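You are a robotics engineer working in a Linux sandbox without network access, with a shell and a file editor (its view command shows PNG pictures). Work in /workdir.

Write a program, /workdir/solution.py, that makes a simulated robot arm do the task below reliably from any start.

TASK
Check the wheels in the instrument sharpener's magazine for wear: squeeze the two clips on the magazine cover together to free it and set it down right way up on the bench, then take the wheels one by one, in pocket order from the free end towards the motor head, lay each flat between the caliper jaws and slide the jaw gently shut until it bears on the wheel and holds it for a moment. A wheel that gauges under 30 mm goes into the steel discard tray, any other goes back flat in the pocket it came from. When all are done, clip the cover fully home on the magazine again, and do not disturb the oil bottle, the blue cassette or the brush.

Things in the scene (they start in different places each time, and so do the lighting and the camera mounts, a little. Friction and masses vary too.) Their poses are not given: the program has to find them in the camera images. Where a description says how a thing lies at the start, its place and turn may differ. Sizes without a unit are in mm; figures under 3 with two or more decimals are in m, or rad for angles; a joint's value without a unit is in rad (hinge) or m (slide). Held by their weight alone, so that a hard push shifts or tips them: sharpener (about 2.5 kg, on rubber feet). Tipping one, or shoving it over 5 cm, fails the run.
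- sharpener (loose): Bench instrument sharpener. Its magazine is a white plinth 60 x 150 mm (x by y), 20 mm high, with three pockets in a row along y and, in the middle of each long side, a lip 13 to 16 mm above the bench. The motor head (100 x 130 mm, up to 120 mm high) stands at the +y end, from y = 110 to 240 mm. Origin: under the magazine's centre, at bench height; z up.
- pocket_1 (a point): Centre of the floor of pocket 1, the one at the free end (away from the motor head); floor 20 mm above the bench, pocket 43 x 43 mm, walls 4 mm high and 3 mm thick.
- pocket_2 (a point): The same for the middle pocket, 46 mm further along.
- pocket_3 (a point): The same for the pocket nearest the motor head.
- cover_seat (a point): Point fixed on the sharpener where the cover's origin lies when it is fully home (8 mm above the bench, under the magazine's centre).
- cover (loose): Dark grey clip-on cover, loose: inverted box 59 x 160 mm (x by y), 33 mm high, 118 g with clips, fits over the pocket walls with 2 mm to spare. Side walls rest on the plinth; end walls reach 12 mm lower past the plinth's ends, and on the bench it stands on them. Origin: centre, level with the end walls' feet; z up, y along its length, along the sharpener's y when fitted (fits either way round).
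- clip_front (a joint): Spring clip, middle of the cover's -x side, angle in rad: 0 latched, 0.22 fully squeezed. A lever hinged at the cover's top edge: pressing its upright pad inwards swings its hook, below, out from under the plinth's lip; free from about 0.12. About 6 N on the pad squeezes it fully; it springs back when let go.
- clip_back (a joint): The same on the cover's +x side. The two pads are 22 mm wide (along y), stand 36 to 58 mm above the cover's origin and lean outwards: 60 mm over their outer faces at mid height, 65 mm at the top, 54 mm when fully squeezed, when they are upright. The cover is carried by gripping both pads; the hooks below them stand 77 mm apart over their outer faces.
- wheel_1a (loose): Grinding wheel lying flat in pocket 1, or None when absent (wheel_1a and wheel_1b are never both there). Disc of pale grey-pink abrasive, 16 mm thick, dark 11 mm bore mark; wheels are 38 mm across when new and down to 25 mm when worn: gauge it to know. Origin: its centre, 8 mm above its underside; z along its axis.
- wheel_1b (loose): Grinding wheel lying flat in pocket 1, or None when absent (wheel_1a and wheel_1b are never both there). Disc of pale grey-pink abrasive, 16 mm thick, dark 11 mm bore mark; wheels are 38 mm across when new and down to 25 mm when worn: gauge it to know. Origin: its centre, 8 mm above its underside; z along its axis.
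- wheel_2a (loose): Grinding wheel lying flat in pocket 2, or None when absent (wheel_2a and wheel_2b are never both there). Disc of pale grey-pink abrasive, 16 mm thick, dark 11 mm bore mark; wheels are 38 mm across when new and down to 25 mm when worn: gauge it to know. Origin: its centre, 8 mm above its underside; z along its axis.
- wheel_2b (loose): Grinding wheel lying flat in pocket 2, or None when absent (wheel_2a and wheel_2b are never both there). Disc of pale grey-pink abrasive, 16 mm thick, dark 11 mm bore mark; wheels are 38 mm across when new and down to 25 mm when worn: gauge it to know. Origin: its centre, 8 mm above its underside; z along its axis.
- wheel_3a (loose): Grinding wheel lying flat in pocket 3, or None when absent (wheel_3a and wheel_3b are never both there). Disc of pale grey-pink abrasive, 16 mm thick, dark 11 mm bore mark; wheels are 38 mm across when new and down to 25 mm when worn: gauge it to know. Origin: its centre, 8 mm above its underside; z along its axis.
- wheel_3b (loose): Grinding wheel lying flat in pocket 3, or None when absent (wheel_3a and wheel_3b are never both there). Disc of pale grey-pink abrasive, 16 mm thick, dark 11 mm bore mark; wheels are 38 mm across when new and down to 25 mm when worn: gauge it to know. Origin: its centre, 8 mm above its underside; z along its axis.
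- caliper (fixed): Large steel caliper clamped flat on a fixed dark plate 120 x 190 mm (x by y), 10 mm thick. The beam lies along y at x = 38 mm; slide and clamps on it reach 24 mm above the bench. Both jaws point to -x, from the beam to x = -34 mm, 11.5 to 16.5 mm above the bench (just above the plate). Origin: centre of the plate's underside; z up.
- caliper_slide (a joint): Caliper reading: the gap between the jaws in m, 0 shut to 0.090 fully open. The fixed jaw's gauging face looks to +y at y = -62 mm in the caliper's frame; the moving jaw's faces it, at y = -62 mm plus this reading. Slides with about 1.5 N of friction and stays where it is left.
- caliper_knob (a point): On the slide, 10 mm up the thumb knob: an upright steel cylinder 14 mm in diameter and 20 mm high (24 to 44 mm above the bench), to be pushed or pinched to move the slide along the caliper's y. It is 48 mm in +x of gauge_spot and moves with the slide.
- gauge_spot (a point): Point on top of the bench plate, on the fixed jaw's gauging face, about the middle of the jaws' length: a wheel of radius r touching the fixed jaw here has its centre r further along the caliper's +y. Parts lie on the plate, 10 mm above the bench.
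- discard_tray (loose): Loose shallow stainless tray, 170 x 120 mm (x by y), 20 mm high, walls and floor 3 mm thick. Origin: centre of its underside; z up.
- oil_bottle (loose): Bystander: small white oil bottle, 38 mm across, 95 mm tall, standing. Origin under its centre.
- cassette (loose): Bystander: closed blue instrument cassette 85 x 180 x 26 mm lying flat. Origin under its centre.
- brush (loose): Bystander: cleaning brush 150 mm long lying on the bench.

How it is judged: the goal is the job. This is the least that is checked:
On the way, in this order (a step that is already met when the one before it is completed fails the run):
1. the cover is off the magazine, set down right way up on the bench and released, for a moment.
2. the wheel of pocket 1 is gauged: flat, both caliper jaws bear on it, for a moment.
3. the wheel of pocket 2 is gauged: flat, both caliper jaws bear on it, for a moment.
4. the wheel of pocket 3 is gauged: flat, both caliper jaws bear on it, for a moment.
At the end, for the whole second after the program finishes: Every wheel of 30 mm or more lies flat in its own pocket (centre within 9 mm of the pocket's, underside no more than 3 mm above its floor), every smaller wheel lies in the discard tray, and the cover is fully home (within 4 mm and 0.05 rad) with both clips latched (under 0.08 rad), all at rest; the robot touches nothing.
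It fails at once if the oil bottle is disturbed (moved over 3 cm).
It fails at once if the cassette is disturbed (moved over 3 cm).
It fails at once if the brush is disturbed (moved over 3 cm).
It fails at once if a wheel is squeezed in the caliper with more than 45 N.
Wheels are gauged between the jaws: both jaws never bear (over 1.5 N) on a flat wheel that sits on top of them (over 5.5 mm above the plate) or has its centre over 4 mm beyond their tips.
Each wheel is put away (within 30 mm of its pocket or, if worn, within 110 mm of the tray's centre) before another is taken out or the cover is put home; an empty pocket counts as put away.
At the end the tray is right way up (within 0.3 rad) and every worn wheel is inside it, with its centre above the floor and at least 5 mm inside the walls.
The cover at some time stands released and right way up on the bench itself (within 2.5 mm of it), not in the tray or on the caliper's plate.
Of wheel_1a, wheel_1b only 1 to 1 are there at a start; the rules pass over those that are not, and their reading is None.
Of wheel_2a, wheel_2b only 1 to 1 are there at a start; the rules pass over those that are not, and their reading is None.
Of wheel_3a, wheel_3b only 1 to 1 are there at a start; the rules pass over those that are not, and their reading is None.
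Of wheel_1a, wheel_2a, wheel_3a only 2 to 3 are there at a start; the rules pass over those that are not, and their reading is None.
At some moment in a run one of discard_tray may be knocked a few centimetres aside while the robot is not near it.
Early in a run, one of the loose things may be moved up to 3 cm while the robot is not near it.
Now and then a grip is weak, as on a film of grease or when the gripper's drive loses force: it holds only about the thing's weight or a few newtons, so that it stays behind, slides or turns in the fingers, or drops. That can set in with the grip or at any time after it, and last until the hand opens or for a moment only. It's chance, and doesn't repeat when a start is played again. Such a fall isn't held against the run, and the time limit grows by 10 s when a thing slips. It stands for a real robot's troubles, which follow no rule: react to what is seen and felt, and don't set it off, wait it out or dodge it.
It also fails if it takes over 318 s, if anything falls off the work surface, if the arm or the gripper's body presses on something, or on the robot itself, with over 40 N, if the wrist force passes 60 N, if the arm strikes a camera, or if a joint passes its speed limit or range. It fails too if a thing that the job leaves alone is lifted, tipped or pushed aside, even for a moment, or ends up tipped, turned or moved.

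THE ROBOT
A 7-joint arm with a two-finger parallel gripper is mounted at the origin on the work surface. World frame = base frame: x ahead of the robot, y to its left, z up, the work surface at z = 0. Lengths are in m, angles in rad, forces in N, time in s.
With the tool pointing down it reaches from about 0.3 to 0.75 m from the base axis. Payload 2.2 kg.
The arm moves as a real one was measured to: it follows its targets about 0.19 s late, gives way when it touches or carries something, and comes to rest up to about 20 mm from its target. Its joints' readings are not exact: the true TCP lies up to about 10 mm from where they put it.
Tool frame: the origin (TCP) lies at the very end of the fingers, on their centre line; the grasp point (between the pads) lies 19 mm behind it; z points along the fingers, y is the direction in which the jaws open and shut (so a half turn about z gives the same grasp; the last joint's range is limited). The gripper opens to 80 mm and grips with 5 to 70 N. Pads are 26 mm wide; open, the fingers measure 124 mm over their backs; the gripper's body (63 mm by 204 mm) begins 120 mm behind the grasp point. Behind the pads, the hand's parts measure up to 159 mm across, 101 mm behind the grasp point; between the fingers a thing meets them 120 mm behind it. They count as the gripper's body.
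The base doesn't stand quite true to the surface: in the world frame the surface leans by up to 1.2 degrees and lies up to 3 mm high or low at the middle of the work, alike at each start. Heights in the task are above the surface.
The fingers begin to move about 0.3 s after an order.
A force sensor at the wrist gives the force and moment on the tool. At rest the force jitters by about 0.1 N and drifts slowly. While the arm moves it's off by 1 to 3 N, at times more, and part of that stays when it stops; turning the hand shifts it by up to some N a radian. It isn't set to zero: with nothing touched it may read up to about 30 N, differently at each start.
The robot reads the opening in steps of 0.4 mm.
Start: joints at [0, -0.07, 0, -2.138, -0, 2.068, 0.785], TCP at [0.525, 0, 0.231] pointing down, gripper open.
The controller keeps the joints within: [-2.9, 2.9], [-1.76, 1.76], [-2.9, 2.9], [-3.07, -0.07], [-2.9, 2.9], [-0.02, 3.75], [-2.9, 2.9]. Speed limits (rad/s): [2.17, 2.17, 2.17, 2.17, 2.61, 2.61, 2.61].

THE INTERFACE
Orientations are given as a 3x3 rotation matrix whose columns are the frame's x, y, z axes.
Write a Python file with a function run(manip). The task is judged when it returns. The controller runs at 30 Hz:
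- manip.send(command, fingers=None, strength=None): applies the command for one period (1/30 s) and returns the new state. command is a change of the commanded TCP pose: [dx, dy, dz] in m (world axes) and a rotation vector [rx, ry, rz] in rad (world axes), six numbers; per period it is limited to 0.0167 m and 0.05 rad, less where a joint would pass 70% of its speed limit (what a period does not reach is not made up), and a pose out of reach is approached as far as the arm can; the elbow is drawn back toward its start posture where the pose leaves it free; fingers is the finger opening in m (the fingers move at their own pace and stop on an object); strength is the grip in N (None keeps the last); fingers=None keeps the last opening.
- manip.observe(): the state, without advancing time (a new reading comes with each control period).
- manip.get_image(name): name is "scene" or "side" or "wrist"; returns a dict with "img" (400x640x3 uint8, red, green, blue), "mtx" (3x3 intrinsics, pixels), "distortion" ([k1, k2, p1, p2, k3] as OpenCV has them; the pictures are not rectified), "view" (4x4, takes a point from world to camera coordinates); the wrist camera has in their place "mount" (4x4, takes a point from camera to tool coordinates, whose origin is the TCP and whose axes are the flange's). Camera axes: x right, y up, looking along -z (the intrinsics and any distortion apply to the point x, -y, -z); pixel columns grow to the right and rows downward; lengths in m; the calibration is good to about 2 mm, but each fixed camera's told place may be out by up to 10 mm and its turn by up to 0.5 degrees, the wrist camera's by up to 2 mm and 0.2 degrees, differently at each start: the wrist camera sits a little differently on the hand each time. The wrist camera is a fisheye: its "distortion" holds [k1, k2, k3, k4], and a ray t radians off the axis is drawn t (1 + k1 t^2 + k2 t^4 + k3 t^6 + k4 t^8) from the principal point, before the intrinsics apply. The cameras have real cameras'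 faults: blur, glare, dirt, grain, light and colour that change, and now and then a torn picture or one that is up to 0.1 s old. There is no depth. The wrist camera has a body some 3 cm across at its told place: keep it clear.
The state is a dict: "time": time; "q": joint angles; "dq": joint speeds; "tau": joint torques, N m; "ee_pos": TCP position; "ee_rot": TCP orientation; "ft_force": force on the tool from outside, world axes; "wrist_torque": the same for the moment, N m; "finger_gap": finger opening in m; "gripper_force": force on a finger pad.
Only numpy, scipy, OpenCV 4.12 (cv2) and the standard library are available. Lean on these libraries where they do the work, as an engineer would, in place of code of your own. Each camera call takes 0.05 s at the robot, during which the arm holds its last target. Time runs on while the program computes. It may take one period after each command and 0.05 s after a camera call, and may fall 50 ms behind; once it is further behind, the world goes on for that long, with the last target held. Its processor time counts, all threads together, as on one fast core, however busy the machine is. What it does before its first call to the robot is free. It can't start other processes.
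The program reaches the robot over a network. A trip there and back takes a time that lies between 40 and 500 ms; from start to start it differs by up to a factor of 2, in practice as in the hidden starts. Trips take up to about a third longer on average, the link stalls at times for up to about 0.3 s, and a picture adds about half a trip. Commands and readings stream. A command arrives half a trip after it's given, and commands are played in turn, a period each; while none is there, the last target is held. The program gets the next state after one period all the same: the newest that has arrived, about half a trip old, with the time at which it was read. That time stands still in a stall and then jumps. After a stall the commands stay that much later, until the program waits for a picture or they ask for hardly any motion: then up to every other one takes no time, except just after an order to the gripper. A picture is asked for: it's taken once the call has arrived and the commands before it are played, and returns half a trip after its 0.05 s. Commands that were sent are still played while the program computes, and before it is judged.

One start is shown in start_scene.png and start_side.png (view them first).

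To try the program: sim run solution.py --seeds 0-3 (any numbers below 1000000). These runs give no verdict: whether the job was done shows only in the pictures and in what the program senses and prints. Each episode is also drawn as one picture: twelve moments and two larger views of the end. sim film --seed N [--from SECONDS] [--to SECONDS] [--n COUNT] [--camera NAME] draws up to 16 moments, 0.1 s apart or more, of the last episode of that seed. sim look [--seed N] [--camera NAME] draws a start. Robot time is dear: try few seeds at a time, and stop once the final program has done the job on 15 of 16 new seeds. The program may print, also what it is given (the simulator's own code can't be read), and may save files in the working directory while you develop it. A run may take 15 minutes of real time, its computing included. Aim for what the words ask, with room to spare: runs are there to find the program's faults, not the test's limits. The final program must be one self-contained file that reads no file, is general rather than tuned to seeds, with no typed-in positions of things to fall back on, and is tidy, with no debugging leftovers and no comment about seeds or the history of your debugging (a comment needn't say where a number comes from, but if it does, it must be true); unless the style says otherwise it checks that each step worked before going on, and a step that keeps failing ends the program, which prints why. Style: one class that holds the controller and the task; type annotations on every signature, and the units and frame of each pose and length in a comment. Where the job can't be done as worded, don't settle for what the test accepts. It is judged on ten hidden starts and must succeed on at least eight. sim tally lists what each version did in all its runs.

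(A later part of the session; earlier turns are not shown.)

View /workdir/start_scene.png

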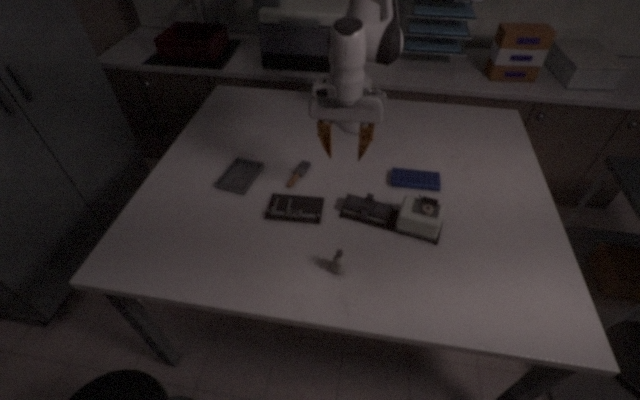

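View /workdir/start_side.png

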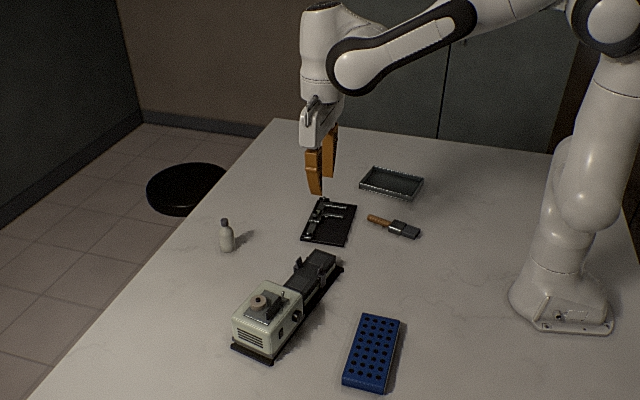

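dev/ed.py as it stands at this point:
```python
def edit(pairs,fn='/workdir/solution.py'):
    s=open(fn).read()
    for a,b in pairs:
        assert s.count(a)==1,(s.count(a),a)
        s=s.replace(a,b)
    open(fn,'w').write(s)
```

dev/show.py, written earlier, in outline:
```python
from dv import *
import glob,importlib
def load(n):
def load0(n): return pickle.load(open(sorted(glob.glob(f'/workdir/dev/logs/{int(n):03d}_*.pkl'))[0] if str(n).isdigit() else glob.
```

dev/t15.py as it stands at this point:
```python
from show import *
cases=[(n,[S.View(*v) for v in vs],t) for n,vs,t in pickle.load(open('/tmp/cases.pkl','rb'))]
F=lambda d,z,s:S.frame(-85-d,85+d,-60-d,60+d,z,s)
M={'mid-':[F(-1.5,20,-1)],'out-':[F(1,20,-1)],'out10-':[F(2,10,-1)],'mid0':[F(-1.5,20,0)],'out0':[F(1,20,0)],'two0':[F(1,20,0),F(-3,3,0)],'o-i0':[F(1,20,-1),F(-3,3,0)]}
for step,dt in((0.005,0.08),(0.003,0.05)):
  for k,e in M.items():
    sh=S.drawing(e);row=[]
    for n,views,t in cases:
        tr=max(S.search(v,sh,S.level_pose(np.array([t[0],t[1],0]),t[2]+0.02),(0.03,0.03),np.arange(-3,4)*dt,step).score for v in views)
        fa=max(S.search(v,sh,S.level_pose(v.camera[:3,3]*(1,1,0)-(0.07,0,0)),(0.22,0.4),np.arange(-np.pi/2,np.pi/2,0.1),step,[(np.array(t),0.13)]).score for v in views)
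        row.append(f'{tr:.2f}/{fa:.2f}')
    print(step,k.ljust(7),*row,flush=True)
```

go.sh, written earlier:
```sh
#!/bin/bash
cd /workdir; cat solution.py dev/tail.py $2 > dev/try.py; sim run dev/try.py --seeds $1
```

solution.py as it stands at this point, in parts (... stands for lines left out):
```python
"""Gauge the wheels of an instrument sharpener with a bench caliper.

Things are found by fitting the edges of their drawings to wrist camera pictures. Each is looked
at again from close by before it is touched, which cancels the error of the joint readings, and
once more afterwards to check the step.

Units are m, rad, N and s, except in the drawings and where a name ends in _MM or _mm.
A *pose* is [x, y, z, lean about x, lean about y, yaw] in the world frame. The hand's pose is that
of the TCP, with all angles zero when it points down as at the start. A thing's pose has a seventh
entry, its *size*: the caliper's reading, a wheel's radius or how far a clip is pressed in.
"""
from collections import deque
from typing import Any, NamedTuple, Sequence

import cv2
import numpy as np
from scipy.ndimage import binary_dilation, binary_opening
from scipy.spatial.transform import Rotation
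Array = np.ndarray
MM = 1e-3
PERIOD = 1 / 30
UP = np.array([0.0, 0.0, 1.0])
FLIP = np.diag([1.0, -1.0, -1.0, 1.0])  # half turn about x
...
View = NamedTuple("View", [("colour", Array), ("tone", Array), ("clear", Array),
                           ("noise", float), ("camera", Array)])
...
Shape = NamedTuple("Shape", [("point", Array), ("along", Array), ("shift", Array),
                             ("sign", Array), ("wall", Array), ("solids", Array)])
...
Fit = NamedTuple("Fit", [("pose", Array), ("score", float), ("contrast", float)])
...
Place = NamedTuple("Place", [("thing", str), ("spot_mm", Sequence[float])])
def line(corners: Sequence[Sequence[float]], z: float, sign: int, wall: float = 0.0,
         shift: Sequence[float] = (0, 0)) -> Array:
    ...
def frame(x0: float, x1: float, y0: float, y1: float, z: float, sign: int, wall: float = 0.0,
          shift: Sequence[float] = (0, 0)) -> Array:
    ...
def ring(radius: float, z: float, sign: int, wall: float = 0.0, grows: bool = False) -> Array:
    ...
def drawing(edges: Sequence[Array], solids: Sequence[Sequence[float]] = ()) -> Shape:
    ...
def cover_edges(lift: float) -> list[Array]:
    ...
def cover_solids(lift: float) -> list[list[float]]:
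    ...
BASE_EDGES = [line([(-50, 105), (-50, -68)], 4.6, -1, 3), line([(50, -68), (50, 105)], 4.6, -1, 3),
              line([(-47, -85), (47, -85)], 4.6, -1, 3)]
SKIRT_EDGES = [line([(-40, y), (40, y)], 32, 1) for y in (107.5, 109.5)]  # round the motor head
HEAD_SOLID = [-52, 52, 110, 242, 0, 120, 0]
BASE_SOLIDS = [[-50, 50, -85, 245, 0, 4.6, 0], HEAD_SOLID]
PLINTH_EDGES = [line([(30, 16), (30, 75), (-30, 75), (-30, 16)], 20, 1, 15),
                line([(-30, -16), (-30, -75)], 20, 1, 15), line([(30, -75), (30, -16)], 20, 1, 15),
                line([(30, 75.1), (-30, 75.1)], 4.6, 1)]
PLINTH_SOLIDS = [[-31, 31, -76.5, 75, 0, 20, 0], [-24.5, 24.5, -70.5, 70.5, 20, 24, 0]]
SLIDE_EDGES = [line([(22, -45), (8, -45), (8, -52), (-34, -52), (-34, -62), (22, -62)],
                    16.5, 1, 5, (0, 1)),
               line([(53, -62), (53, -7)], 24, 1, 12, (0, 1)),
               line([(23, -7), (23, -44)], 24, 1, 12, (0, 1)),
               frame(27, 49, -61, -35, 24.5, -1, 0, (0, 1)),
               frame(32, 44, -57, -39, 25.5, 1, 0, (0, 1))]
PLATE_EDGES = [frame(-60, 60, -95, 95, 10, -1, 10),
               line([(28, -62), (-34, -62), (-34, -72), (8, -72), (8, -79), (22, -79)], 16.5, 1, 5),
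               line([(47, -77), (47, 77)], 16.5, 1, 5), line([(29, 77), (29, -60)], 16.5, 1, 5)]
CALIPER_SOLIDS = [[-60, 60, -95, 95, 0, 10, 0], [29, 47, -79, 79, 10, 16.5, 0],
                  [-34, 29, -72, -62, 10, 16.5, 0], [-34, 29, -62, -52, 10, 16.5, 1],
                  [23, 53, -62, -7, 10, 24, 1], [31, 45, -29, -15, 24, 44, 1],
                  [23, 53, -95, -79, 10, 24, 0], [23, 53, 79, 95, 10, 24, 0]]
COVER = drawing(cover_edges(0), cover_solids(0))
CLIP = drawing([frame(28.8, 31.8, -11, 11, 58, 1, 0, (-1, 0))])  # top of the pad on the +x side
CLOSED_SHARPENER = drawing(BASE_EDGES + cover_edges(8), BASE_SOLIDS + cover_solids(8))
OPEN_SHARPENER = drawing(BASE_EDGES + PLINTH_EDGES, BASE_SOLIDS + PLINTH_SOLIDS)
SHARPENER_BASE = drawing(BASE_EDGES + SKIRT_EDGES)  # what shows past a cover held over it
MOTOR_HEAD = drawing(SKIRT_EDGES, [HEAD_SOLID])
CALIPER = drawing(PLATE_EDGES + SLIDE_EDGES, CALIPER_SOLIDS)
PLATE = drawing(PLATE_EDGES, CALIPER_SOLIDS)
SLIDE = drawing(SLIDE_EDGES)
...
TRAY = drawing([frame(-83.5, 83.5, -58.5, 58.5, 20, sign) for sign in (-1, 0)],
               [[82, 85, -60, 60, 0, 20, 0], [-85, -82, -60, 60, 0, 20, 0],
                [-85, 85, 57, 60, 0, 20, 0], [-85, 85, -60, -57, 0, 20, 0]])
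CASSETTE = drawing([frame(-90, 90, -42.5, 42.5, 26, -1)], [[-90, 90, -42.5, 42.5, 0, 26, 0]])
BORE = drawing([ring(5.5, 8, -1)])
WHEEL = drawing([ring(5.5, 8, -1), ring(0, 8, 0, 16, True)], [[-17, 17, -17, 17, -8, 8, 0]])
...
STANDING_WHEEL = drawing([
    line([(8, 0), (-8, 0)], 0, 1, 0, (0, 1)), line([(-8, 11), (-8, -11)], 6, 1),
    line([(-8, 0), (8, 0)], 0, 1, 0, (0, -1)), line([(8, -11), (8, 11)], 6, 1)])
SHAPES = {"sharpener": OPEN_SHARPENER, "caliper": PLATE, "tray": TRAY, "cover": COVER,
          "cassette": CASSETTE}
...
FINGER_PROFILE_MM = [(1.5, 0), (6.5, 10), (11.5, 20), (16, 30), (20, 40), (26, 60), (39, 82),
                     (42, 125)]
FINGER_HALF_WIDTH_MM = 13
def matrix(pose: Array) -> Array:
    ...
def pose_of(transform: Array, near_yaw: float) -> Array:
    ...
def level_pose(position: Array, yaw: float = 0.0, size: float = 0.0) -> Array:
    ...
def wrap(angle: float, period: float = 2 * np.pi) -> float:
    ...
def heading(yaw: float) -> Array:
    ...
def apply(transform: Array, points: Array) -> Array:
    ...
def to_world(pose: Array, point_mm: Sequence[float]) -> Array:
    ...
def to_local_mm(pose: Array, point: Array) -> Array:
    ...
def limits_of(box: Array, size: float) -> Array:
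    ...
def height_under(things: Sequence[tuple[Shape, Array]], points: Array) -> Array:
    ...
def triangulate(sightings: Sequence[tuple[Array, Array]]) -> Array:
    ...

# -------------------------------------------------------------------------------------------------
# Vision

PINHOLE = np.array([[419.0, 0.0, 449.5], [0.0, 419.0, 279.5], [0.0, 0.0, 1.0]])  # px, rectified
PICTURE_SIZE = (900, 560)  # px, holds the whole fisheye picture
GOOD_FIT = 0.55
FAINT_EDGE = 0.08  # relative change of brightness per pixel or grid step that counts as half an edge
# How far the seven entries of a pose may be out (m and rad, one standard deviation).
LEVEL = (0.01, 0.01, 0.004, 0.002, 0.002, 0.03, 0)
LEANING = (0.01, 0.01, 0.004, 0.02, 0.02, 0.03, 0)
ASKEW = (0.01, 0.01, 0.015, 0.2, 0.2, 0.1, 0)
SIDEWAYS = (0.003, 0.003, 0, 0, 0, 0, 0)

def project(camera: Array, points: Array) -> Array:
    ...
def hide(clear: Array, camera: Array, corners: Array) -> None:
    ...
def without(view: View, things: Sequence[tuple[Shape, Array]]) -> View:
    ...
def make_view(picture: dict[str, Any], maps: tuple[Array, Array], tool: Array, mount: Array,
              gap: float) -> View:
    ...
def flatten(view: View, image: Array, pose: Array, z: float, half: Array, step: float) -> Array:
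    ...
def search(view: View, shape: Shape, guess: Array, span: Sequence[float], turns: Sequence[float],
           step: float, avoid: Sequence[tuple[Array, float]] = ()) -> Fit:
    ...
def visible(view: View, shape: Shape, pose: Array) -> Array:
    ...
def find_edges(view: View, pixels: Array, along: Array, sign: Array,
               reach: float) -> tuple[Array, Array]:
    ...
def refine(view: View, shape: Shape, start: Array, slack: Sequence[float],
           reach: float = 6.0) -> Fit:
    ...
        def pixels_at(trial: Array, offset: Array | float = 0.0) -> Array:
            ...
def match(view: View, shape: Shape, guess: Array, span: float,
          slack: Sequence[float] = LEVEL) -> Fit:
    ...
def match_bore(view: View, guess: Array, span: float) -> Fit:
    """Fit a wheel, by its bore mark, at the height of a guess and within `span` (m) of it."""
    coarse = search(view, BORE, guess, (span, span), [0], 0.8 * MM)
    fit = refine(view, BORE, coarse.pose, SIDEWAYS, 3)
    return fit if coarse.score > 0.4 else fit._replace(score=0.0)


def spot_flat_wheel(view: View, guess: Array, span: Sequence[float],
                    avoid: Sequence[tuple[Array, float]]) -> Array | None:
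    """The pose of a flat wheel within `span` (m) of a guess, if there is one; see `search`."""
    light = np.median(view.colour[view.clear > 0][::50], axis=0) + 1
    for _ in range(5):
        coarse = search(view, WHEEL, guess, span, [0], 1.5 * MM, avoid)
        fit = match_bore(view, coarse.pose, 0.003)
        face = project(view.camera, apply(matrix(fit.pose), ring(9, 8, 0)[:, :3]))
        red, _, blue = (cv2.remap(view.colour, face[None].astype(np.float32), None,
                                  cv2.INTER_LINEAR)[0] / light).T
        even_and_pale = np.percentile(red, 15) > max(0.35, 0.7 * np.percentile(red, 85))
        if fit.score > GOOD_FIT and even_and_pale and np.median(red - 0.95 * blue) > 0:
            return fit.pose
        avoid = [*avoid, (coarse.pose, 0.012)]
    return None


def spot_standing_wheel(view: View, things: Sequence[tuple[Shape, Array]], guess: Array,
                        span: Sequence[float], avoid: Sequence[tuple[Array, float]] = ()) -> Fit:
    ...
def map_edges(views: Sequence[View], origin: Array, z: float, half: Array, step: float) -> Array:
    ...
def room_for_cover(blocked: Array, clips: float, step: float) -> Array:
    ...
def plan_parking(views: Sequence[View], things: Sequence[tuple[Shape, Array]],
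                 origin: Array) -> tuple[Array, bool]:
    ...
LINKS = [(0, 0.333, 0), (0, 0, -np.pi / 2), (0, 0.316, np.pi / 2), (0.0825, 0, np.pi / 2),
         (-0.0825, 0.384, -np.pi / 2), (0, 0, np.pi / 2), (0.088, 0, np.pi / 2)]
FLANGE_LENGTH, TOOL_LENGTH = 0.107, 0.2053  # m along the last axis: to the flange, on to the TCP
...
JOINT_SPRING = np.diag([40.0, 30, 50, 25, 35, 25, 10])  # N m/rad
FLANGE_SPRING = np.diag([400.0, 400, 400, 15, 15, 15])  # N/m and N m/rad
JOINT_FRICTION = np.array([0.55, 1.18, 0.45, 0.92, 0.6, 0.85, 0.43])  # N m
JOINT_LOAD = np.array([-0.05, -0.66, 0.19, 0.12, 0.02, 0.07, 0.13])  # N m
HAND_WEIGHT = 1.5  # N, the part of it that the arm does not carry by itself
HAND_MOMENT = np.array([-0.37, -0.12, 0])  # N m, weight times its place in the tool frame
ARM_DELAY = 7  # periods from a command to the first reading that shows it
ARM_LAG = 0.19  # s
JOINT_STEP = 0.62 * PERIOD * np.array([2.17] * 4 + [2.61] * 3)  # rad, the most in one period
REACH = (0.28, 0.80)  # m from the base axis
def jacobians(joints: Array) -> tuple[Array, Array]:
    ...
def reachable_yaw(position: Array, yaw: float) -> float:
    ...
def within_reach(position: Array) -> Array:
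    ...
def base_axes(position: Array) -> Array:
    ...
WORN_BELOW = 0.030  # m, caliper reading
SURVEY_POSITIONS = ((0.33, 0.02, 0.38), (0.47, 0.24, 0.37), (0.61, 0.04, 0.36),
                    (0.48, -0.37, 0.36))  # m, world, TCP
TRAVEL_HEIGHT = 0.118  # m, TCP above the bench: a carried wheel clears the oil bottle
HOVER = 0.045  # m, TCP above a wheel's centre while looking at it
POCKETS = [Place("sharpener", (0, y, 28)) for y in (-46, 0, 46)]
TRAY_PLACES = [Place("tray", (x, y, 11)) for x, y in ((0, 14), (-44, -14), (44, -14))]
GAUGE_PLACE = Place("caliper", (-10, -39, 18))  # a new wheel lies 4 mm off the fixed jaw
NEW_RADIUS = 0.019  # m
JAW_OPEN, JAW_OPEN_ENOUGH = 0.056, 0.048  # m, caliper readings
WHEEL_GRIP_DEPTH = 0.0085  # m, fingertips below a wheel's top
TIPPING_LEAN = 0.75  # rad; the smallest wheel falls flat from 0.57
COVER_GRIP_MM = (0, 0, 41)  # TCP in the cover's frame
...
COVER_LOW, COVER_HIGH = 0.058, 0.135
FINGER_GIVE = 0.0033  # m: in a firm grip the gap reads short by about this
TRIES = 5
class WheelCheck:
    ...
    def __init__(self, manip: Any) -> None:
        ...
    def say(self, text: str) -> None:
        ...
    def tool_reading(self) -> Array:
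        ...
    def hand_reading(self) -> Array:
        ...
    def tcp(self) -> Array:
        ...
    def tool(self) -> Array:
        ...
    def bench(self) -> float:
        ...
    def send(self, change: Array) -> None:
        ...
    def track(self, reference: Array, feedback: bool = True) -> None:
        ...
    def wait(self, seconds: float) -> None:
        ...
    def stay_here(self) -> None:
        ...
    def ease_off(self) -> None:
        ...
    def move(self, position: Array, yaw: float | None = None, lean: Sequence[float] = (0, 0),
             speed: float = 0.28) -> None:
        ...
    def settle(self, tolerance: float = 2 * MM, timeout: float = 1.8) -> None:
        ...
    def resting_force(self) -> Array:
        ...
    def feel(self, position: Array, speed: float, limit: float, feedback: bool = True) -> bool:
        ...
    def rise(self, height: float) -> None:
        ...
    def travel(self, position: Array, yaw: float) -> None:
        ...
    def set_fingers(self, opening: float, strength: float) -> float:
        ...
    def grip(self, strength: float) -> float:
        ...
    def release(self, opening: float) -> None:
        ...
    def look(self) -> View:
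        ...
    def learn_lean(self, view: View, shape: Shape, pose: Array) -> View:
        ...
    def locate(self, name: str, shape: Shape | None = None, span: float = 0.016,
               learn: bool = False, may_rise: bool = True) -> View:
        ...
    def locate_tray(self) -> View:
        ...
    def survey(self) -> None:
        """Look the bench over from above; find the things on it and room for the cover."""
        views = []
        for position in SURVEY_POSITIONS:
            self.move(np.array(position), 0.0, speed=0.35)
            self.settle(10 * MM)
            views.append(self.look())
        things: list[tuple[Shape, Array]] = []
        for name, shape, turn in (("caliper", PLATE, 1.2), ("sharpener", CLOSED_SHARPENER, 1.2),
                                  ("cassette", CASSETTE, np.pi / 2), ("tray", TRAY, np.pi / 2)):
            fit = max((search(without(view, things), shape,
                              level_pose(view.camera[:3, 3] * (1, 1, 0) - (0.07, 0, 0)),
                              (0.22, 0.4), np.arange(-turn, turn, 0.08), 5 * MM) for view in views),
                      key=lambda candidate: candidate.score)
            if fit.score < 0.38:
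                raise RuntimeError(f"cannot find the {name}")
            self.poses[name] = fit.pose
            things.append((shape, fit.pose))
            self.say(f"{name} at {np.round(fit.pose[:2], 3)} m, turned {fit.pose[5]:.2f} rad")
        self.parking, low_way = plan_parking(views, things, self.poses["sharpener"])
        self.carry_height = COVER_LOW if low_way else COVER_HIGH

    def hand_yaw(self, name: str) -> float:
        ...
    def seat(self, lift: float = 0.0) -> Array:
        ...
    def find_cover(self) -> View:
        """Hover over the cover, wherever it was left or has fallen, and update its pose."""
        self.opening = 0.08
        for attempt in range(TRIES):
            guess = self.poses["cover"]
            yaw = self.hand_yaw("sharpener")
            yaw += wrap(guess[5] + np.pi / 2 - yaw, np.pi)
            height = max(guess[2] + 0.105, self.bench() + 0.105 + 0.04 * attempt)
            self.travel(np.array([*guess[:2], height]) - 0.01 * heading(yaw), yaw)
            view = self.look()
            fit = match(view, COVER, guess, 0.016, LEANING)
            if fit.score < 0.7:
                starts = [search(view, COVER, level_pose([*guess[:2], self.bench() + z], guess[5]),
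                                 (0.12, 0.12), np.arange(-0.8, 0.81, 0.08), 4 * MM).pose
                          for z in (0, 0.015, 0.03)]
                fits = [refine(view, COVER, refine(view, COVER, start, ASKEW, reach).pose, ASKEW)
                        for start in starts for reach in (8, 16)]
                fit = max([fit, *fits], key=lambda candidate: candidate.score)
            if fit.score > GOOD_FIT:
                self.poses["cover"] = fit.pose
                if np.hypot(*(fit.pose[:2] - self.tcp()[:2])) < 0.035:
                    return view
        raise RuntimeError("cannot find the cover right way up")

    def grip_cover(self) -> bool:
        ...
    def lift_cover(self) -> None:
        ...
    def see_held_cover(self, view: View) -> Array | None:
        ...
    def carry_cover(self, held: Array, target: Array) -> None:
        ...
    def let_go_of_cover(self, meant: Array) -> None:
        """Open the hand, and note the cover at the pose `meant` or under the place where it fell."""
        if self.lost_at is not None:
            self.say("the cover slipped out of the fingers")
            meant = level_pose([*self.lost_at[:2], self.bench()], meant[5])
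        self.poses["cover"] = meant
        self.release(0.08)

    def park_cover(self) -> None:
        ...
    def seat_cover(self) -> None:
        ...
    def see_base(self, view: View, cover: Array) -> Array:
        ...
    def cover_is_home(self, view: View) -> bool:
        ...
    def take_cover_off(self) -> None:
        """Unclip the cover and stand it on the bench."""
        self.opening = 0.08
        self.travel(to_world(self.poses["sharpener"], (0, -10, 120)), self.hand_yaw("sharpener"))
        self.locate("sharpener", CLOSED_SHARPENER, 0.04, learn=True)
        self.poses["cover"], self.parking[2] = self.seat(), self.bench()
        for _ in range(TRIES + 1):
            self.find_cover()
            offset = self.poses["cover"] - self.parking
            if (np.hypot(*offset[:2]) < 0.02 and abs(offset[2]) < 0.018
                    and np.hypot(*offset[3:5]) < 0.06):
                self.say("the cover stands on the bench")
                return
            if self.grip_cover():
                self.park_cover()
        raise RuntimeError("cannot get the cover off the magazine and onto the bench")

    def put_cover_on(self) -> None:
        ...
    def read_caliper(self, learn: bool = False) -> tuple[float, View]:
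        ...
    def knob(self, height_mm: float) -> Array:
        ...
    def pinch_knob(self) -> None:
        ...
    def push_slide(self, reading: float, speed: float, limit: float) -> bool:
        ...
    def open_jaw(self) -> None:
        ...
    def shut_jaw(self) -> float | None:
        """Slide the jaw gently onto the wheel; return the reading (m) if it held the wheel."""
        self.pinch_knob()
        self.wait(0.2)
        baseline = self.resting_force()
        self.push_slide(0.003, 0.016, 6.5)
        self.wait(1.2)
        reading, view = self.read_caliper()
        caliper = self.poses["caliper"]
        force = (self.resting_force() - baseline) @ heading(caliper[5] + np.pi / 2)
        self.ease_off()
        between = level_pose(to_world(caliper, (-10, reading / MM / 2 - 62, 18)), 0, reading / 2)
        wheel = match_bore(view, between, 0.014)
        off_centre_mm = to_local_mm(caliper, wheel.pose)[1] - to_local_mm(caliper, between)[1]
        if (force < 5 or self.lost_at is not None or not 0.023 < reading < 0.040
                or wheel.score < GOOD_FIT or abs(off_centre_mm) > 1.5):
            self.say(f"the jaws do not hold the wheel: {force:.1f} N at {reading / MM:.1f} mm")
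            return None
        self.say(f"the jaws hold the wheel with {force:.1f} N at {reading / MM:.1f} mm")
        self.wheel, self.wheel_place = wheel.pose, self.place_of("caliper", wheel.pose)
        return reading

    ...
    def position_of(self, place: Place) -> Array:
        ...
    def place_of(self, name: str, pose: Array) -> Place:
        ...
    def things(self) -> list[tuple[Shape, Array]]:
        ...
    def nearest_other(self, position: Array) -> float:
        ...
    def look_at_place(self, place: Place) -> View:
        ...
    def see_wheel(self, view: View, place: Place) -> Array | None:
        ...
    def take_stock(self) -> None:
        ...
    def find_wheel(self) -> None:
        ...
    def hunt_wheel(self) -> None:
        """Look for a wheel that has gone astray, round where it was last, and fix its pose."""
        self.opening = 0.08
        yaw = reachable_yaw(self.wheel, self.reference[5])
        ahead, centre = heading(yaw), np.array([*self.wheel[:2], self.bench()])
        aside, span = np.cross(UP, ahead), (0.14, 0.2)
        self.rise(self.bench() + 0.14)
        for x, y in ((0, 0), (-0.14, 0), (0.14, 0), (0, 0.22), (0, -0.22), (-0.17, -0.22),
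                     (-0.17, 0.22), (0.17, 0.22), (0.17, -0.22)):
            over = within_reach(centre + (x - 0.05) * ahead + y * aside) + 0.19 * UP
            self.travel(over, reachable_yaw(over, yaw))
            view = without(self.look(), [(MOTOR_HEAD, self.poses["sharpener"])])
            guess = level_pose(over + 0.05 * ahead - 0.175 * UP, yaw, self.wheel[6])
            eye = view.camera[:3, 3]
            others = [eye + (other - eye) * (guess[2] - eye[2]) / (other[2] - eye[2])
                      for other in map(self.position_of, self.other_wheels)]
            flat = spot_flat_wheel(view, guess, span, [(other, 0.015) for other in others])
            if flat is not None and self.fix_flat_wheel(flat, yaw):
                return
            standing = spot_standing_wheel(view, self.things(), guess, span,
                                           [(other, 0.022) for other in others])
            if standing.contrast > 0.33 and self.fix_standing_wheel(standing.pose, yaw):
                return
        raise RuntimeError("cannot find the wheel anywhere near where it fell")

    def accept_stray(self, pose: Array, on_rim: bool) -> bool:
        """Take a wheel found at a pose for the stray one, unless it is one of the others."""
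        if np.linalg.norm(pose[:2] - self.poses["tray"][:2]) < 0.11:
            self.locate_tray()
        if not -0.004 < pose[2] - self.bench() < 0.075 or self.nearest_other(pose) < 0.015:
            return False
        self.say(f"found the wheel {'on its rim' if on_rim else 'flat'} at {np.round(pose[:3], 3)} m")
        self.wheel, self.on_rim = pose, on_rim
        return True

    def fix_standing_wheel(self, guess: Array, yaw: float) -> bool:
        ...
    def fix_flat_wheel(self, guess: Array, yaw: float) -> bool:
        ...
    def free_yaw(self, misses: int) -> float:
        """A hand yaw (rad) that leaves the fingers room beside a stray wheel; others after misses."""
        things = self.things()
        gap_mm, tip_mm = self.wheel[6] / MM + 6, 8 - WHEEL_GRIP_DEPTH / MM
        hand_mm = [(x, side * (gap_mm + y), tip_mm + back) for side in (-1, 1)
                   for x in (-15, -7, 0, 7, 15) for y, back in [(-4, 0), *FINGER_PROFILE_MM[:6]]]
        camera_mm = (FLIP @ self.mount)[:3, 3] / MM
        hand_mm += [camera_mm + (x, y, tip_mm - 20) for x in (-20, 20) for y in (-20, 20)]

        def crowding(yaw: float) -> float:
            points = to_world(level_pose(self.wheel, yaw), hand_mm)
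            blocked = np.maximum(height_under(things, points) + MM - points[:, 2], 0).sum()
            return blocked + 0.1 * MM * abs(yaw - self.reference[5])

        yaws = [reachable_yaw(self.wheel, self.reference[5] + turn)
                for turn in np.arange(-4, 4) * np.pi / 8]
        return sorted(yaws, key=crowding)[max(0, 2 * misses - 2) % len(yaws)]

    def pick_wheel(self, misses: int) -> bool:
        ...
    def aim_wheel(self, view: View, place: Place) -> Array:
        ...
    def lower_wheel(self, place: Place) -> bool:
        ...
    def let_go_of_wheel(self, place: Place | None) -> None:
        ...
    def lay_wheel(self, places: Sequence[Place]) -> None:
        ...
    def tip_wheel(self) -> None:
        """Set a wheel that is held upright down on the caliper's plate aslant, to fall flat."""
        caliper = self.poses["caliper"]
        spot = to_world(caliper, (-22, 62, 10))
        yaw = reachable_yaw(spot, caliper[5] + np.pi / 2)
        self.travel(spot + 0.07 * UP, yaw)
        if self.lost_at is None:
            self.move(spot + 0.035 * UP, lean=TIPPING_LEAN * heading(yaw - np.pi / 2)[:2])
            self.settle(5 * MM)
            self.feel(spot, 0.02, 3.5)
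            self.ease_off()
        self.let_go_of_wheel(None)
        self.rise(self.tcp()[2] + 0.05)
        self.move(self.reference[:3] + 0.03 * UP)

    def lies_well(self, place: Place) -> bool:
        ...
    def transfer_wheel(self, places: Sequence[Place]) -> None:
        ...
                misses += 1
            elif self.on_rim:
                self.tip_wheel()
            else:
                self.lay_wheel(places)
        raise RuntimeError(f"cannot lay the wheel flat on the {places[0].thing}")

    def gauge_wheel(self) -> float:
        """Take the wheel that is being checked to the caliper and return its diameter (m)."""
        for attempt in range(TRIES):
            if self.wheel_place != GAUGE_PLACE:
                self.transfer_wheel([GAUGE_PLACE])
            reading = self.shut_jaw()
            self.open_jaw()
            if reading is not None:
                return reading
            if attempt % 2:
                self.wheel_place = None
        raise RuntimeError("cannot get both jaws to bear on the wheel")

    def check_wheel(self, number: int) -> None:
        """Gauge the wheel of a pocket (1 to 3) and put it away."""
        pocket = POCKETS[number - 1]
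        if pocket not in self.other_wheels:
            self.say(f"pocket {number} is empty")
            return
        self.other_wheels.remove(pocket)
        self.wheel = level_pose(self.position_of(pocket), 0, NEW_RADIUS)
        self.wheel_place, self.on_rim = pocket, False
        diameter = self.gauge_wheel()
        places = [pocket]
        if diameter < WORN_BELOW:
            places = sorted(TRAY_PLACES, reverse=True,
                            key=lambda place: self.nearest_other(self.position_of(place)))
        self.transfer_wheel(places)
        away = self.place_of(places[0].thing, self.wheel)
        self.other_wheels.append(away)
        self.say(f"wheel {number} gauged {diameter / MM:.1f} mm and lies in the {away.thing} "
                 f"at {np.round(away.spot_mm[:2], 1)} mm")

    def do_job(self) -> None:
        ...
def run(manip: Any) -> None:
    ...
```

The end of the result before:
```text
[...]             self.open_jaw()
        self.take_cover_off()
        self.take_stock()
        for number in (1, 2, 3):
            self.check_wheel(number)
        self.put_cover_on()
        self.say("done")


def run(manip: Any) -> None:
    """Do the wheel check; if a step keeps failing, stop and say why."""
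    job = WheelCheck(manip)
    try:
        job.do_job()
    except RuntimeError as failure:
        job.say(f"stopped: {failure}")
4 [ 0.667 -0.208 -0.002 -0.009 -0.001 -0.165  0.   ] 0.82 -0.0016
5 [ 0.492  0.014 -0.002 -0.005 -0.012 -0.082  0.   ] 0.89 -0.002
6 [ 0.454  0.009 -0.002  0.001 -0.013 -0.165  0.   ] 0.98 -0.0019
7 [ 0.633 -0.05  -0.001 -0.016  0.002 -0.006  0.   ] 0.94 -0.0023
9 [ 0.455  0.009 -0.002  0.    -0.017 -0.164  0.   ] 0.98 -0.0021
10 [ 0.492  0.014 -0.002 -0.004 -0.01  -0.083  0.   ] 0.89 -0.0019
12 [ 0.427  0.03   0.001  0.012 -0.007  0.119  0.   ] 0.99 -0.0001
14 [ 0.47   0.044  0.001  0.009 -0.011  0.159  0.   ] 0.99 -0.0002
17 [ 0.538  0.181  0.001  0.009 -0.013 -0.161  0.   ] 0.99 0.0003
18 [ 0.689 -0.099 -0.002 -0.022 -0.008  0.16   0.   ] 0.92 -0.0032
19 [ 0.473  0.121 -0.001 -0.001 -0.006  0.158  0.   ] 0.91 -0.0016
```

```bash
cd /workdir/dev; python3 - <<'E'
from ed import edit
edit([
('FAINT_EDGE = 0.08  # relative change of brightness per pixel or grid step that counts as half an edge','FAINT_EDGE = 0.08  # relative change of brightness per pixel or grid step that counts half'),
('"""Open the hand, and note the cover at the pose `meant` or under the place where it fell."""','"""Open the hand, and note the cover at the pose `meant` or below where it was lost."""'),
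('''        self.say(f"found the wheel {'on its rim' if on_rim else 'flat'} at {np.round(pose[:3], 3)} m")
''','''        self.say(f"found the wheel {'upright' if on_rim else 'flat'} at {np.round(pose[:3], 3)} m")
'''),
('"""A hand yaw (rad) that leaves the fingers room beside a stray wheel; others after misses."""','"""The hand yaw (rad) with most room at a stray wheel; after `misses`, the next best."""'),
('''        self.opening = 0.08
        yaw = reachable_yaw(self.wheel, self.reference[5])
''','''        self.rise(self.bench() + 0.14)
        self.opening = 0.08
        yaw = reachable_yaw(self.wheel, self.reference[5])
'''),
('''(0.14, 0.2)
        self.rise(self.bench() + 0.14)
''','''(0.14, 0.2)  # m, searched each way in one view
'''),
('''        aside, span = np.cross(UP, ahead), (0.14, 0.2)  # m, searched each way in one view
''','''        aside = np.cross(UP, ahead)
        span = (0.14, 0.2)  # m, ahead and aside: what one view covers each way
'''),
('''            yaw += wrap(guess[5] + np.pi / 2 - yaw, np.pi)
''','''            yaw = reachable_yaw(guess, yaw + wrap(guess[5] + np.pi / 2 - yaw, np.pi))
'''),
('''        self.say(f"wheel {number} gauged {diameter / MM:.1f} mm and lies in the {away.thing} "
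                 f"at {np.round(away.spot_mm[:2], 1)} mm")
''','''        self.say(f"wheel {number} gauged {diameter / MM:.1f} mm and is put away in the "
                 f"{away.thing}, at {np.round(away.spot_mm[:2], 1)} mm in its frame")
'''),
('''        self.say(f"the jaws hold the wheel with {force:.1f} N at {reading / MM:.1f} mm")''','''        self.say(f"the jaw is pushed on the wheel with {force:.1f} N at {reading / MM:.1f} mm")'''),
('''    def gauge_wheel(self) -> float:
        """Take the wheel that is being checked to the caliper and return its diameter (m)."""
''','''    def gauge_wheel(self) -> float:
        """Take the wheel that is being checked to the caliper and return its diameter (m).

        After every second failure to shut the jaw on it, the wheel is laid afresh.
        """
'''),
('''Units are m, rad, N and s, except in the drawings and where a name ends in _MM or _mm.
''','''Units are m, rad, N and s, except in the drawings and where a name ends in _MM or _mm; a point
given to `to_world` is in mm in the frame of the thing named with it. Other positions are in the
world frame.
'''),
])
E
cd ..; awk 'length>100{print FILENAME": "FNR": "length}' solution.py; python3 -m pyflakes solution.py; time dev/go.sh 0
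```

```text
seed 0: ran (12.37 s, 0.9 s of it while the program computed)
  peaks (forces smoothed over 0.04 s; joint_speed as a share of its limit): {'wrist_N': 1.36, 'joint_speed': 0.44}
  printed:
     10.0 s  caliper at [ 0.55  -0.206] m, turned 0.16 rad
     10.0 s  sharpener at [0.555 0.02 ] m, turned -0.24 rad
     10.0 s  cassette at [0.381 0.3  ] m, turned -1.49 rad
     10.0 s  stopped: cannot find the tray
    log dev/logs/020_08e9.pkl
seed 0 drawn, picture: /workdir/pics/film_23_0.png
1 run

real	0m11.124s
user	0m0.023s
sys	0m0.013s
```

```bash
cd /workdir/dev; python3 show.py 20; python3 t8.py 20; python3 - <<'E'
from show import *
L=load(20);ims=[]
for i,p in enumerate(L['pics']):
    if p[3].startswith('survey'): ims.append(cv2.resize(mk(S,*p[1:3]).colour[...,::-1],None,fx=1,fy=1))
cv2.imwrite('m1.png',tile(ims[:3]+ims[-1:],2))
E
```

View /workdir/dev/m1.png

```text
0 0.1 _init<run<run<main [0. 0.] {}
1 2.6 survey<do_job<run<run [0. 0.] {}
2 4.9 survey<do_job<run<run [0. 0.] {}
3 7.1 survey<do_job<run<run [0. 0.] {}
4 9.7 survey<do_job<run<run [0. 0.] {}
5 9.8 survey<do_job<run<run [0. 0.] {}
6 10.0 survey<do_job<run<run [0. 0.] {'TRAY': 0.38}
20 cali [ 0.55 -0.21  0.16] 0.68 shar [ 0.56  0.02 -0.24] 0.57 cass [ 0.38  0.3  -1.49] 0.5 tray [ 0.45 -0.47 -0.93] 0.38 True [-128.    0.    0.] 1.03
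```

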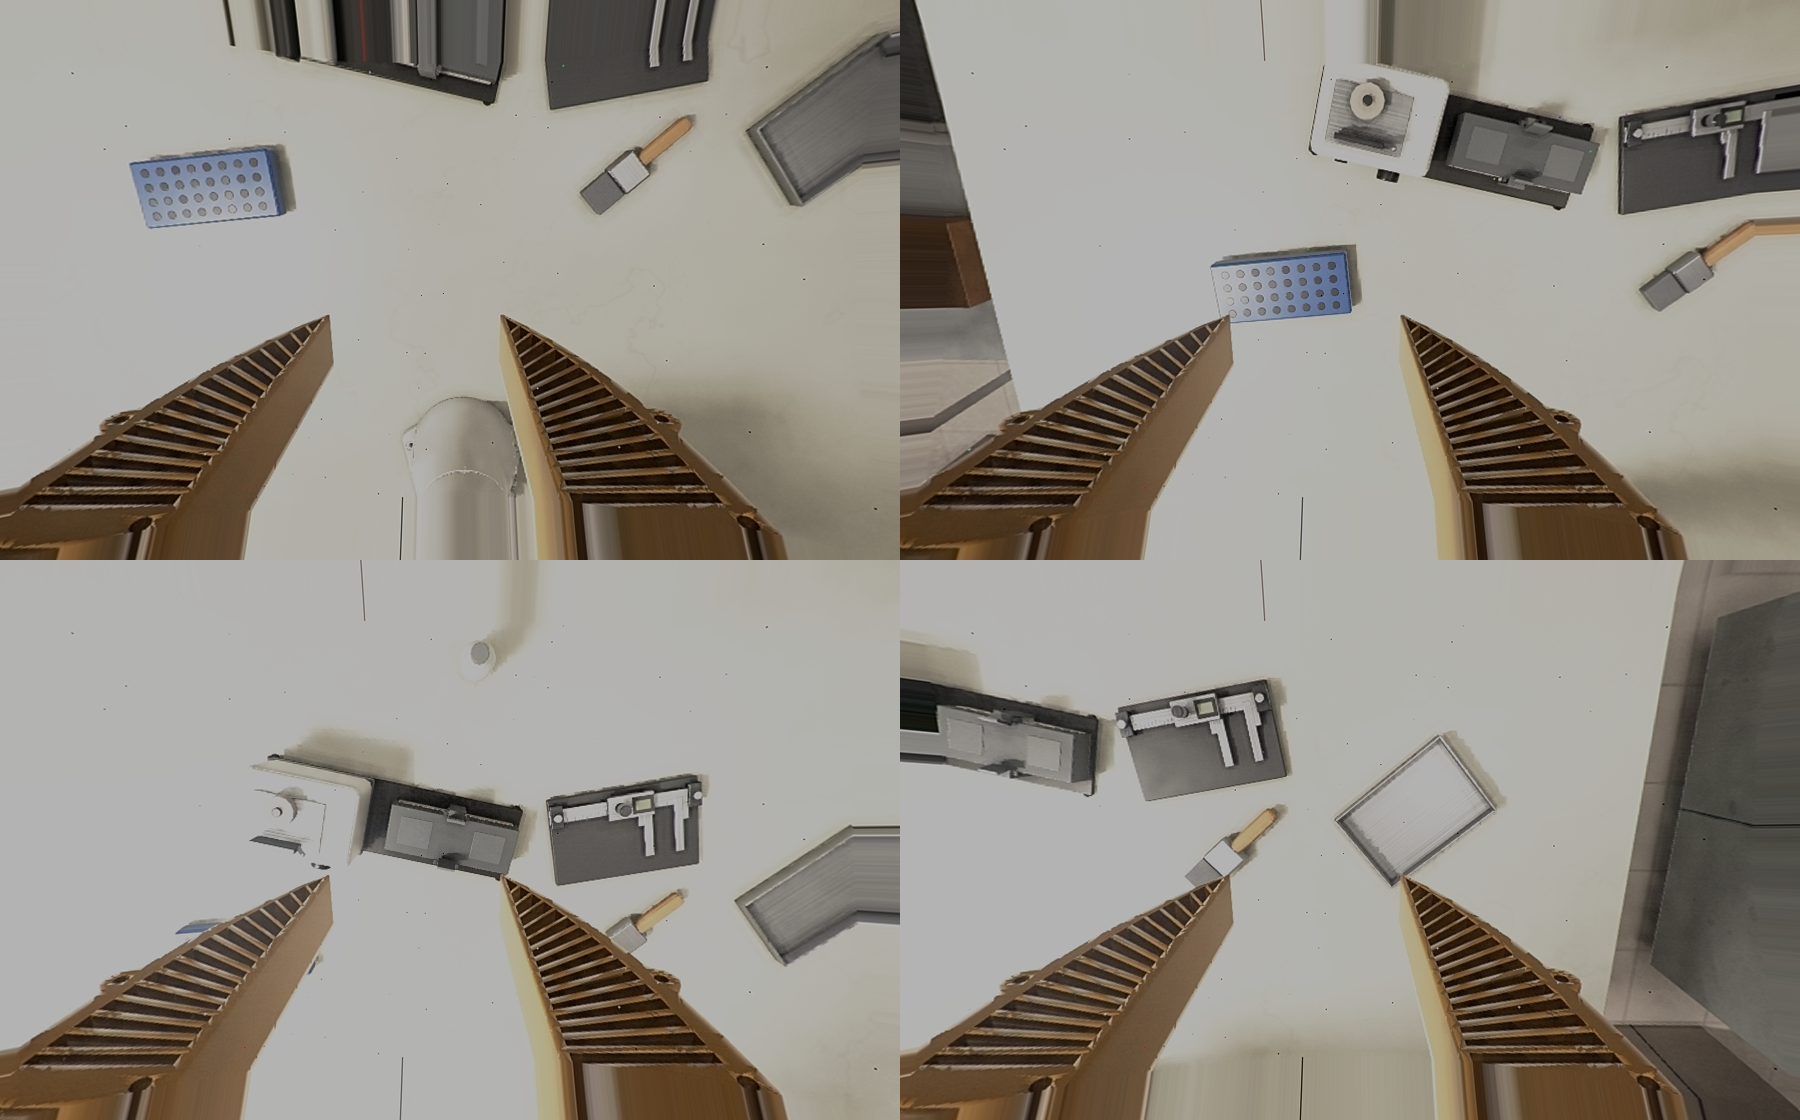

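```bash
cd /workdir/dev; cat > t15.py <<'E'
from show import *
cases=[]
for n in (2,3,7,6,5,8,12,17,18,19,20):
    L=load(n);ids=[i for i,p in enumerate(L['pics']) if p[3].startswith('survey')]
    ids=[i for i in ids if i+1 not in ids or np.linalg.norm(L['pics'][i][2]['ee_pos']-L['pics'][i+1][2]['ee_pos'])>0.05]
    views=[mk(S,*L['pics'][i][1:3]) for i in ids];things=[];sc=[]
    for name,shape,turn in (("caliper",S.PLATE,1.2),("sharpener",S.CLOSED_SHARPENER,1.2),("cassette",S.CASSETTE,np.pi/2),("tray",S.TRAY,np.pi/2)):
        f=max((S.search(S.without(v,things),shape,S.level_pose(v.camera[:3,3]*(1,1,0)-(0.07,0,0)),(0.22,0.4),np.arange(-turn,turn,0.08),0.005) for v in views),key=lambda f:f.score)
        things.append((shape,f.pose));sc.append(round(f.score,2))
    print(n,sc)
    cases.append((n,[S.without(v,things[:3]) for v in views],things[3][1]))
F=lambda d,z,s:S.frame(-85-d,85+d,-60-d,60+d,z,s)
M={'both':[F(-1.5,20,-1),F(-1.5,20,0)],'mid0':[F(-1.5,20,0)],'o-,m0':[F(1.5,20,-1),F(-3,15,0)]}
for faint in (0.08,0.03,0.015):
  S.FAINT_EDGE=faint
  for step in (0.005,0.004):
   for k,e in M.items():
    sh=S.drawing(e);row=[]
    for n,views,t in cases:
        tr=max(S.search(v,sh,t,(0.02,0.02),np.arange(-2,3)*0.08,step).score for v in views)
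        fa=max(S.search(v,sh,S.level_pose(v.camera[:3,3]*(1,1,0)-(0.07,0,0)),(0.22,0.4),np.arange(-np.pi/2,np.pi/2,0.1),step,[(t,0.13)]).score for v in views)
        row.append(f'{tr:.2f}/{fa:.2f}')
    print(faint,step,k.ljust(6),*row,flush=True)
E
python3 t15.py
```

```text
2 [0.67, 0.61, 0.56, 0.5]
3 [0.69, 0.61, 0.62, 0.53]
7 [0.69, 0.66, 0.7, 0.56]
6 [0.71, 0.66, 0.7, 0.63]
5 [0.69, 0.65, 0.64, 0.54]
8 [0.69, 0.63, 0.71, 0.56]
12 [0.66, 0.67, 0.74, 0.48]
17 [0.7, 0.69, 0.72, 0.49]
18 [0.62, 0.58, 0.62, 0.48]
19 [0.68, 0.64, 0.64, 0.61]
20 [0.68, 0.57, 0.5, 0.38]
0.08 0.005 both   0.53/0.27 0.58/0.28 0.66/0.31 0.63/0.30 0.70/0.27 0.58/0.26 0.56/0.35 0.56/0.30 0.63/0.26 0.71/0.27 0.50/0.23
0.08 0.005 mid0   0.53/0.33 0.64/0.29 0.66/0.31 0.67/0.30 0.72/0.35 0.58/0.26 0.72/0.35 0.68/0.30 0.64/0.33 0.71/0.29 0.52/0.25
0.08 0.005 o-,m0  0.49/0.26 0.50/0.25 0.58/0.28 0.54/0.30 0.59/0.25 0.52/0.24 0.55/0.33 0.51/0.28 0.52/0.23 0.57/0.26 0.48/0.23
0.08 0.004 both   0.51/0.29 0.58/0.28 0.63/0.31 0.60/0.32 0.69/0.26 0.54/0.25 0.59/0.35 0.52/0.29 0.60/0.29 0.67/0.25 0.46/0.22
0.08 0.004 mid0   0.53/0.32 0.61/0.29 0.63/0.31 0.63/0.32 0.71/0.33 0.55/0.26 0.70/0.35 0.66/0.29 0.60/0.31 0.67/0.28 0.52/0.26
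0.08 0.004 o-,m0  0.48/0.26 0.53/0.24 0.56/0.29 0.55/0.27 0.64/0.25 0.52/0.23 0.58/0.32 0.58/0.27 0.54/0.22 0.60/0.24 0.47/0.21
0.03 0.005 both   0.64/0.42 0.72/0.36 0.78/0.41 0.80/0.38 0.85/0.35 0.72/0.38 0.71/0.42 0.72/0.43 0.80/0.36 0.85/0.35 0.67/0.32
0.03 0.005 mid0   0.65/0.46 0.81/0.41 0.78/0.42 0.83/0.38 0.86/0.48 0.72/0.39 0.86/0.43 0.83/0.44 0.81/0.44 0.85/0.40 0.69/0.33
0.03 0.005 o-,m0  0.61/0.34 0.67/0.32 0.71/0.36 0.71/0.38 0.76/0.35 0.67/0.35 0.69/0.40 0.66/0.42 0.71/0.31 0.72/0.34 0.65/0.30
0.03 0.004 both   0.62/0.40 0.71/0.36 0.75/0.39 0.76/0.39 0.84/0.33 0.69/0.37 0.76/0.42 0.66/0.40 0.77/0.38 0.83/0.33 0.63/0.29
0.03 0.004 mid0   0.65/0.43 0.79/0.39 0.75/0.39 0.80/0.39 0.85/0.46 0.72/0.37 0.85/0.43 0.82/0.41 0.78/0.42 0.83/0.37 0.70/0.33
0.03 0.004 o-,m0  0.60/0.37 0.67/0.32 0.70/0.36 0.72/0.35 0.82/0.33 0.68/0.34 0.75/0.39 0.76/0.40 0.70/0.30 0.77/0.31 0.64/0.28
0.015 0.005 both   0.68/0.52 0.78/0.39 0.83/0.49 0.87/0.45 0.91/0.41 0.78/0.46 0.77/0.51 0.79/0.53 0.88/0.41 0.92/0.42 0.75/0.36
0.015 0.005 mid0   0.70/0.55 0.89/0.50 0.83/0.49 0.89/0.45 0.92/0.60 0.80/0.49 0.92/0.51 0.90/0.56 0.88/0.50 0.92/0.49 0.77/0.39
0.015 0.005 o-,m0  0.66/0.40 0.75/0.37 0.77/0.40 0.79/0.42 0.83/0.40 0.74/0.42 0.76/0.47 0.74/0.53 0.80/0.37 0.79/0.41 0.73/0.34
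0.015 0.004 both   0.67/0.50 0.78/0.39 0.80/0.49 0.83/0.47 0.90/0.38 0.76/0.46 0.84/0.52 0.72/0.51 0.85/0.43 0.89/0.42 0.72/0.33
0.015 0.004 mid0   0.70/0.52 0.86/0.47 0.80/0.49 0.87/0.47 0.91/0.56 0.81/0.47 0.91/0.52 0.89/0.53 0.86/0.48 0.89/0.47 0.78/0.38
0.015 0.004 o-,m0  0.65/0.43 0.76/0.36 0.76/0.42 0.80/0.40 0.89/0.39 0.76/0.42 0.83/0.46 0.84/0.51 0.79/0.36 0.84/0.38 0.73/0.33
```

```bash
cd /workdir/dev; python3 - <<'E'
from ed import edit
s=open('/workdir/solution.py').read()
def between(a,b): i=s.index(a);return s[i:s.index(b,i)]
edit([
(between('            fit = max((search(without(view, things), shape,','                raise RuntimeError(f"cannot find the {name}")'),
'''            fit = max((spot(without(view, things), shape, turn) for view in views),
                      key=lambda candidate: candidate.score)
            if fit.score < 0.35:
'''),
('''def spot_flat_wheel(''','''def spot(view: View, shape: Shape, turn: float) -> Fit:
    """Search the bench under a view from high up for a shape turned by up to `turn` (rad)."""
    below = level_pose(view.camera[:3, 3] * (1, 1, 0) - (0.07, 0, 0))
    coarse = search(view, shape, below, (0.22, 0.4), np.arange(-turn, turn, 0.08), 5 * MM)
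    return search(view, shape, coarse.pose, (0.012, 0.012), np.arange(-3, 4) * 0.03, 4 * MM)


def spot_flat_wheel('''),
('''        spot = to_world(caliper, (-22, 62, 10))
        yaw = reachable_yaw(spot, caliper[5] + np.pi / 2)
        self.travel(spot + 0.07 * UP, yaw)''','''        plate = to_world(caliper, (-22, 62, 10))  # its bare part, beyond the moving jaw
        yaw = reachable_yaw(plate, caliper[5] + np.pi / 2)
        self.travel(plate + 0.07 * UP, yaw)'''),
('self.move(spot + 0.035','self.move(plate + 0.035'),('self.feel(spot, 0.02','self.feel(plate, 0.02'),
])
s=open('t8.py').read()
s=s.replace("S.search(S.without(v,things),shape,S.level_pose(v.camera[:3,3]*(1,1,0)-(0.07,0,0)),(0.22,0.4),np.arange(-turn,turn,0.08),0.005)","S.spot(S.without(v,things),shape,turn)")
open('t8.py','w').write(s)
E
python3 t8.py 2 3 7 6 5 8 12 17 18 19 20; cd ..; time dev/go.sh 0
```

```text
2 cali [ 0.52 -0.16  0.05] 0.68 shar [0.63 0.2  0.05] 0.62 cass [0.35 0.29 1.52] 0.52 tray [ 0.43 -0.46 -1.49] 0.51 True [-128.    0.    0.] 0.88
3 cali [ 0.45 -0.06  0.16] 0.65 shar [ 0.62  0.03 -0.19] 0.61 cass [0.35 0.27 1.28] 0.62 tray [ 0.53 -0.37  0.03] 0.58 True [ 108. -188.    0.] 0.84
7 cali [ 0.51 -0.07  0.08] 0.71 shar [0.64 0.13 0.06] 0.67 cass [0.35 0.26 1.55] 0.67 tray [ 0.42 -0.42  0.51] 0.63 True [-284.  -92.    0.] 0.83
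6 cali [ 0.58 -0.05  0.  ] 0.72 shar [ 0.6   0.21 -0.19] 0.69 cass [0.38 0.26 1.23] 0.7 tray [ 0.47 -0.49 -1.57] 0.6 True [-124. -120.    0.] 0.83
5 cali [ 0.67 -0.17 -0.16] 0.67 shar [ 0.63  0.09 -0.11] 0.64 cass [ 0.4   0.26 -1.25] 0.66 tray [ 0.4  -0.34  0.75] 0.69 True [-128.  -32.    0.] 0.82
8 cali [ 0.47 -0.06  0.16] 0.66 shar [ 0.64  0.05 -0.05] 0.63 cass [ 0.4   0.28 -1.52] 0.7 tray [ 0.59 -0.28 -1.11] 0.55 True [-364.  100.    0.] 0.81
12 cali [ 0.58 -0.19 -0.19] 0.67 shar [0.59 0.06 0.13] 0.68 cass [ 0.34  0.27 -1.28] 0.72 tray [ 0.48 -0.42 -0.85] 0.59 True [-128.    0.    0.] 1.07
17 cali [ 0.62 -0.21  0.16] 0.67 shar [ 0.66  0.12 -0.22] 0.7 cass [0.36 0.32 1.58] 0.71 tray [ 0.51 -0.49  0.35] 0.52 True [-128.    0.    0.] 1.07
18 cali [ 0.51 -0.06 -0.08] 0.64 shar [0.67 0.14 0.1 ] 0.59 cass [ 0.41  0.28 -1.25] 0.65 tray [ 0.48 -0.49  0.75] 0.6 True [  -4. -236.    0.] 1.07
19 cali [ 0.64 -0.17  0.13] 0.69 shar [0.61 0.16 0.16] 0.63 cass [ 0.34  0.3  -1.04] 0.62 tray [ 0.55 -0.45 -0.61] 0.67 True [-128.   -8.    0.] 1.07
20 cali [ 0.55 -0.21  0.16] 0.67 shar [ 0.56  0.02 -0.21] 0.59 cass [ 0.38  0.3  -1.49] 0.55 tray [ 0.45 -0.47 -0.93] 0.46 True [-128.    0.    0.] 1.05
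seed 0: ran (264.45 s, 5.38 s of it while the program computed)
  peaks (forces smoothed over 0.04 s; joint_speed as a share of its limit): {'wrist_N': 8.62, 'joint_speed': 0.58}
  printed:
     10.0 s  caliper at [ 0.55 -0.21] m, turned 0.16 rad
     10.0 s  sharpener at [0.555 0.02 ] m, turned -0.21 rad
     10.0 s  cassette at [0.381 0.296] m, turned -1.49 rad
     10.0 s  tray at [ 0.449 -0.471] m, turned -0.93 rad
     41.1 s  the cover stands on the bench
     68.4 s  the jaw is pushed on the wheel with 7.9 N at 26.6 mm
     87.9 s  wheel 1 gauged 26.6 mm and is put away in the tray, at [ 50.7 -13.3] mm in its frame
    103.1 s  the wheel did not come all the way down
    110.1 s  found the wheel flat at [ 0.549 -0.23   0.02 ] m
    119.2 s  the wheel did not come all the way down
    126.3 s  found the wheel flat at [ 0.549 -0.23   0.021] m
    134.8 s  the wheel did not come all the way down
    141.9 s  found the wheel flat at [ 0.548 -0.23   0.021] m
    150.5 s  the wheel did not come all the way down
    157.6 s  found the wheel flat at [ 0.548 -0.23   0.02 ] m
    178.4 s  the jaw is pushed on the wheel with 7.7 N at 34.7 mm
    198.2 s  wheel 2 gauged 34.7 mm and is put away in the sharpener, at [ 0.6 -0. ] mm in its frame
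    222.2 s  the jaw is pushed on the wheel with 7.8 N at 38.8 mm
    241.7 s  wheel 3 gauged 38.8 mm and is put away in the sharpener, at [ 0.1 45.6] mm in its frame
    261.9 s  the cover is [ 0.9  0.  -0.2] mm from home, its clips are pressed in by [-0.2  0. ] mm
    261.9 s  done
    log dev/logs/021_08e9.pkl
seed 0 drawn, picture: /workdir/pics/film_24_0.png
1 run

real	3m4.809s
user	0m0.026s
sys	0m0.006s
```

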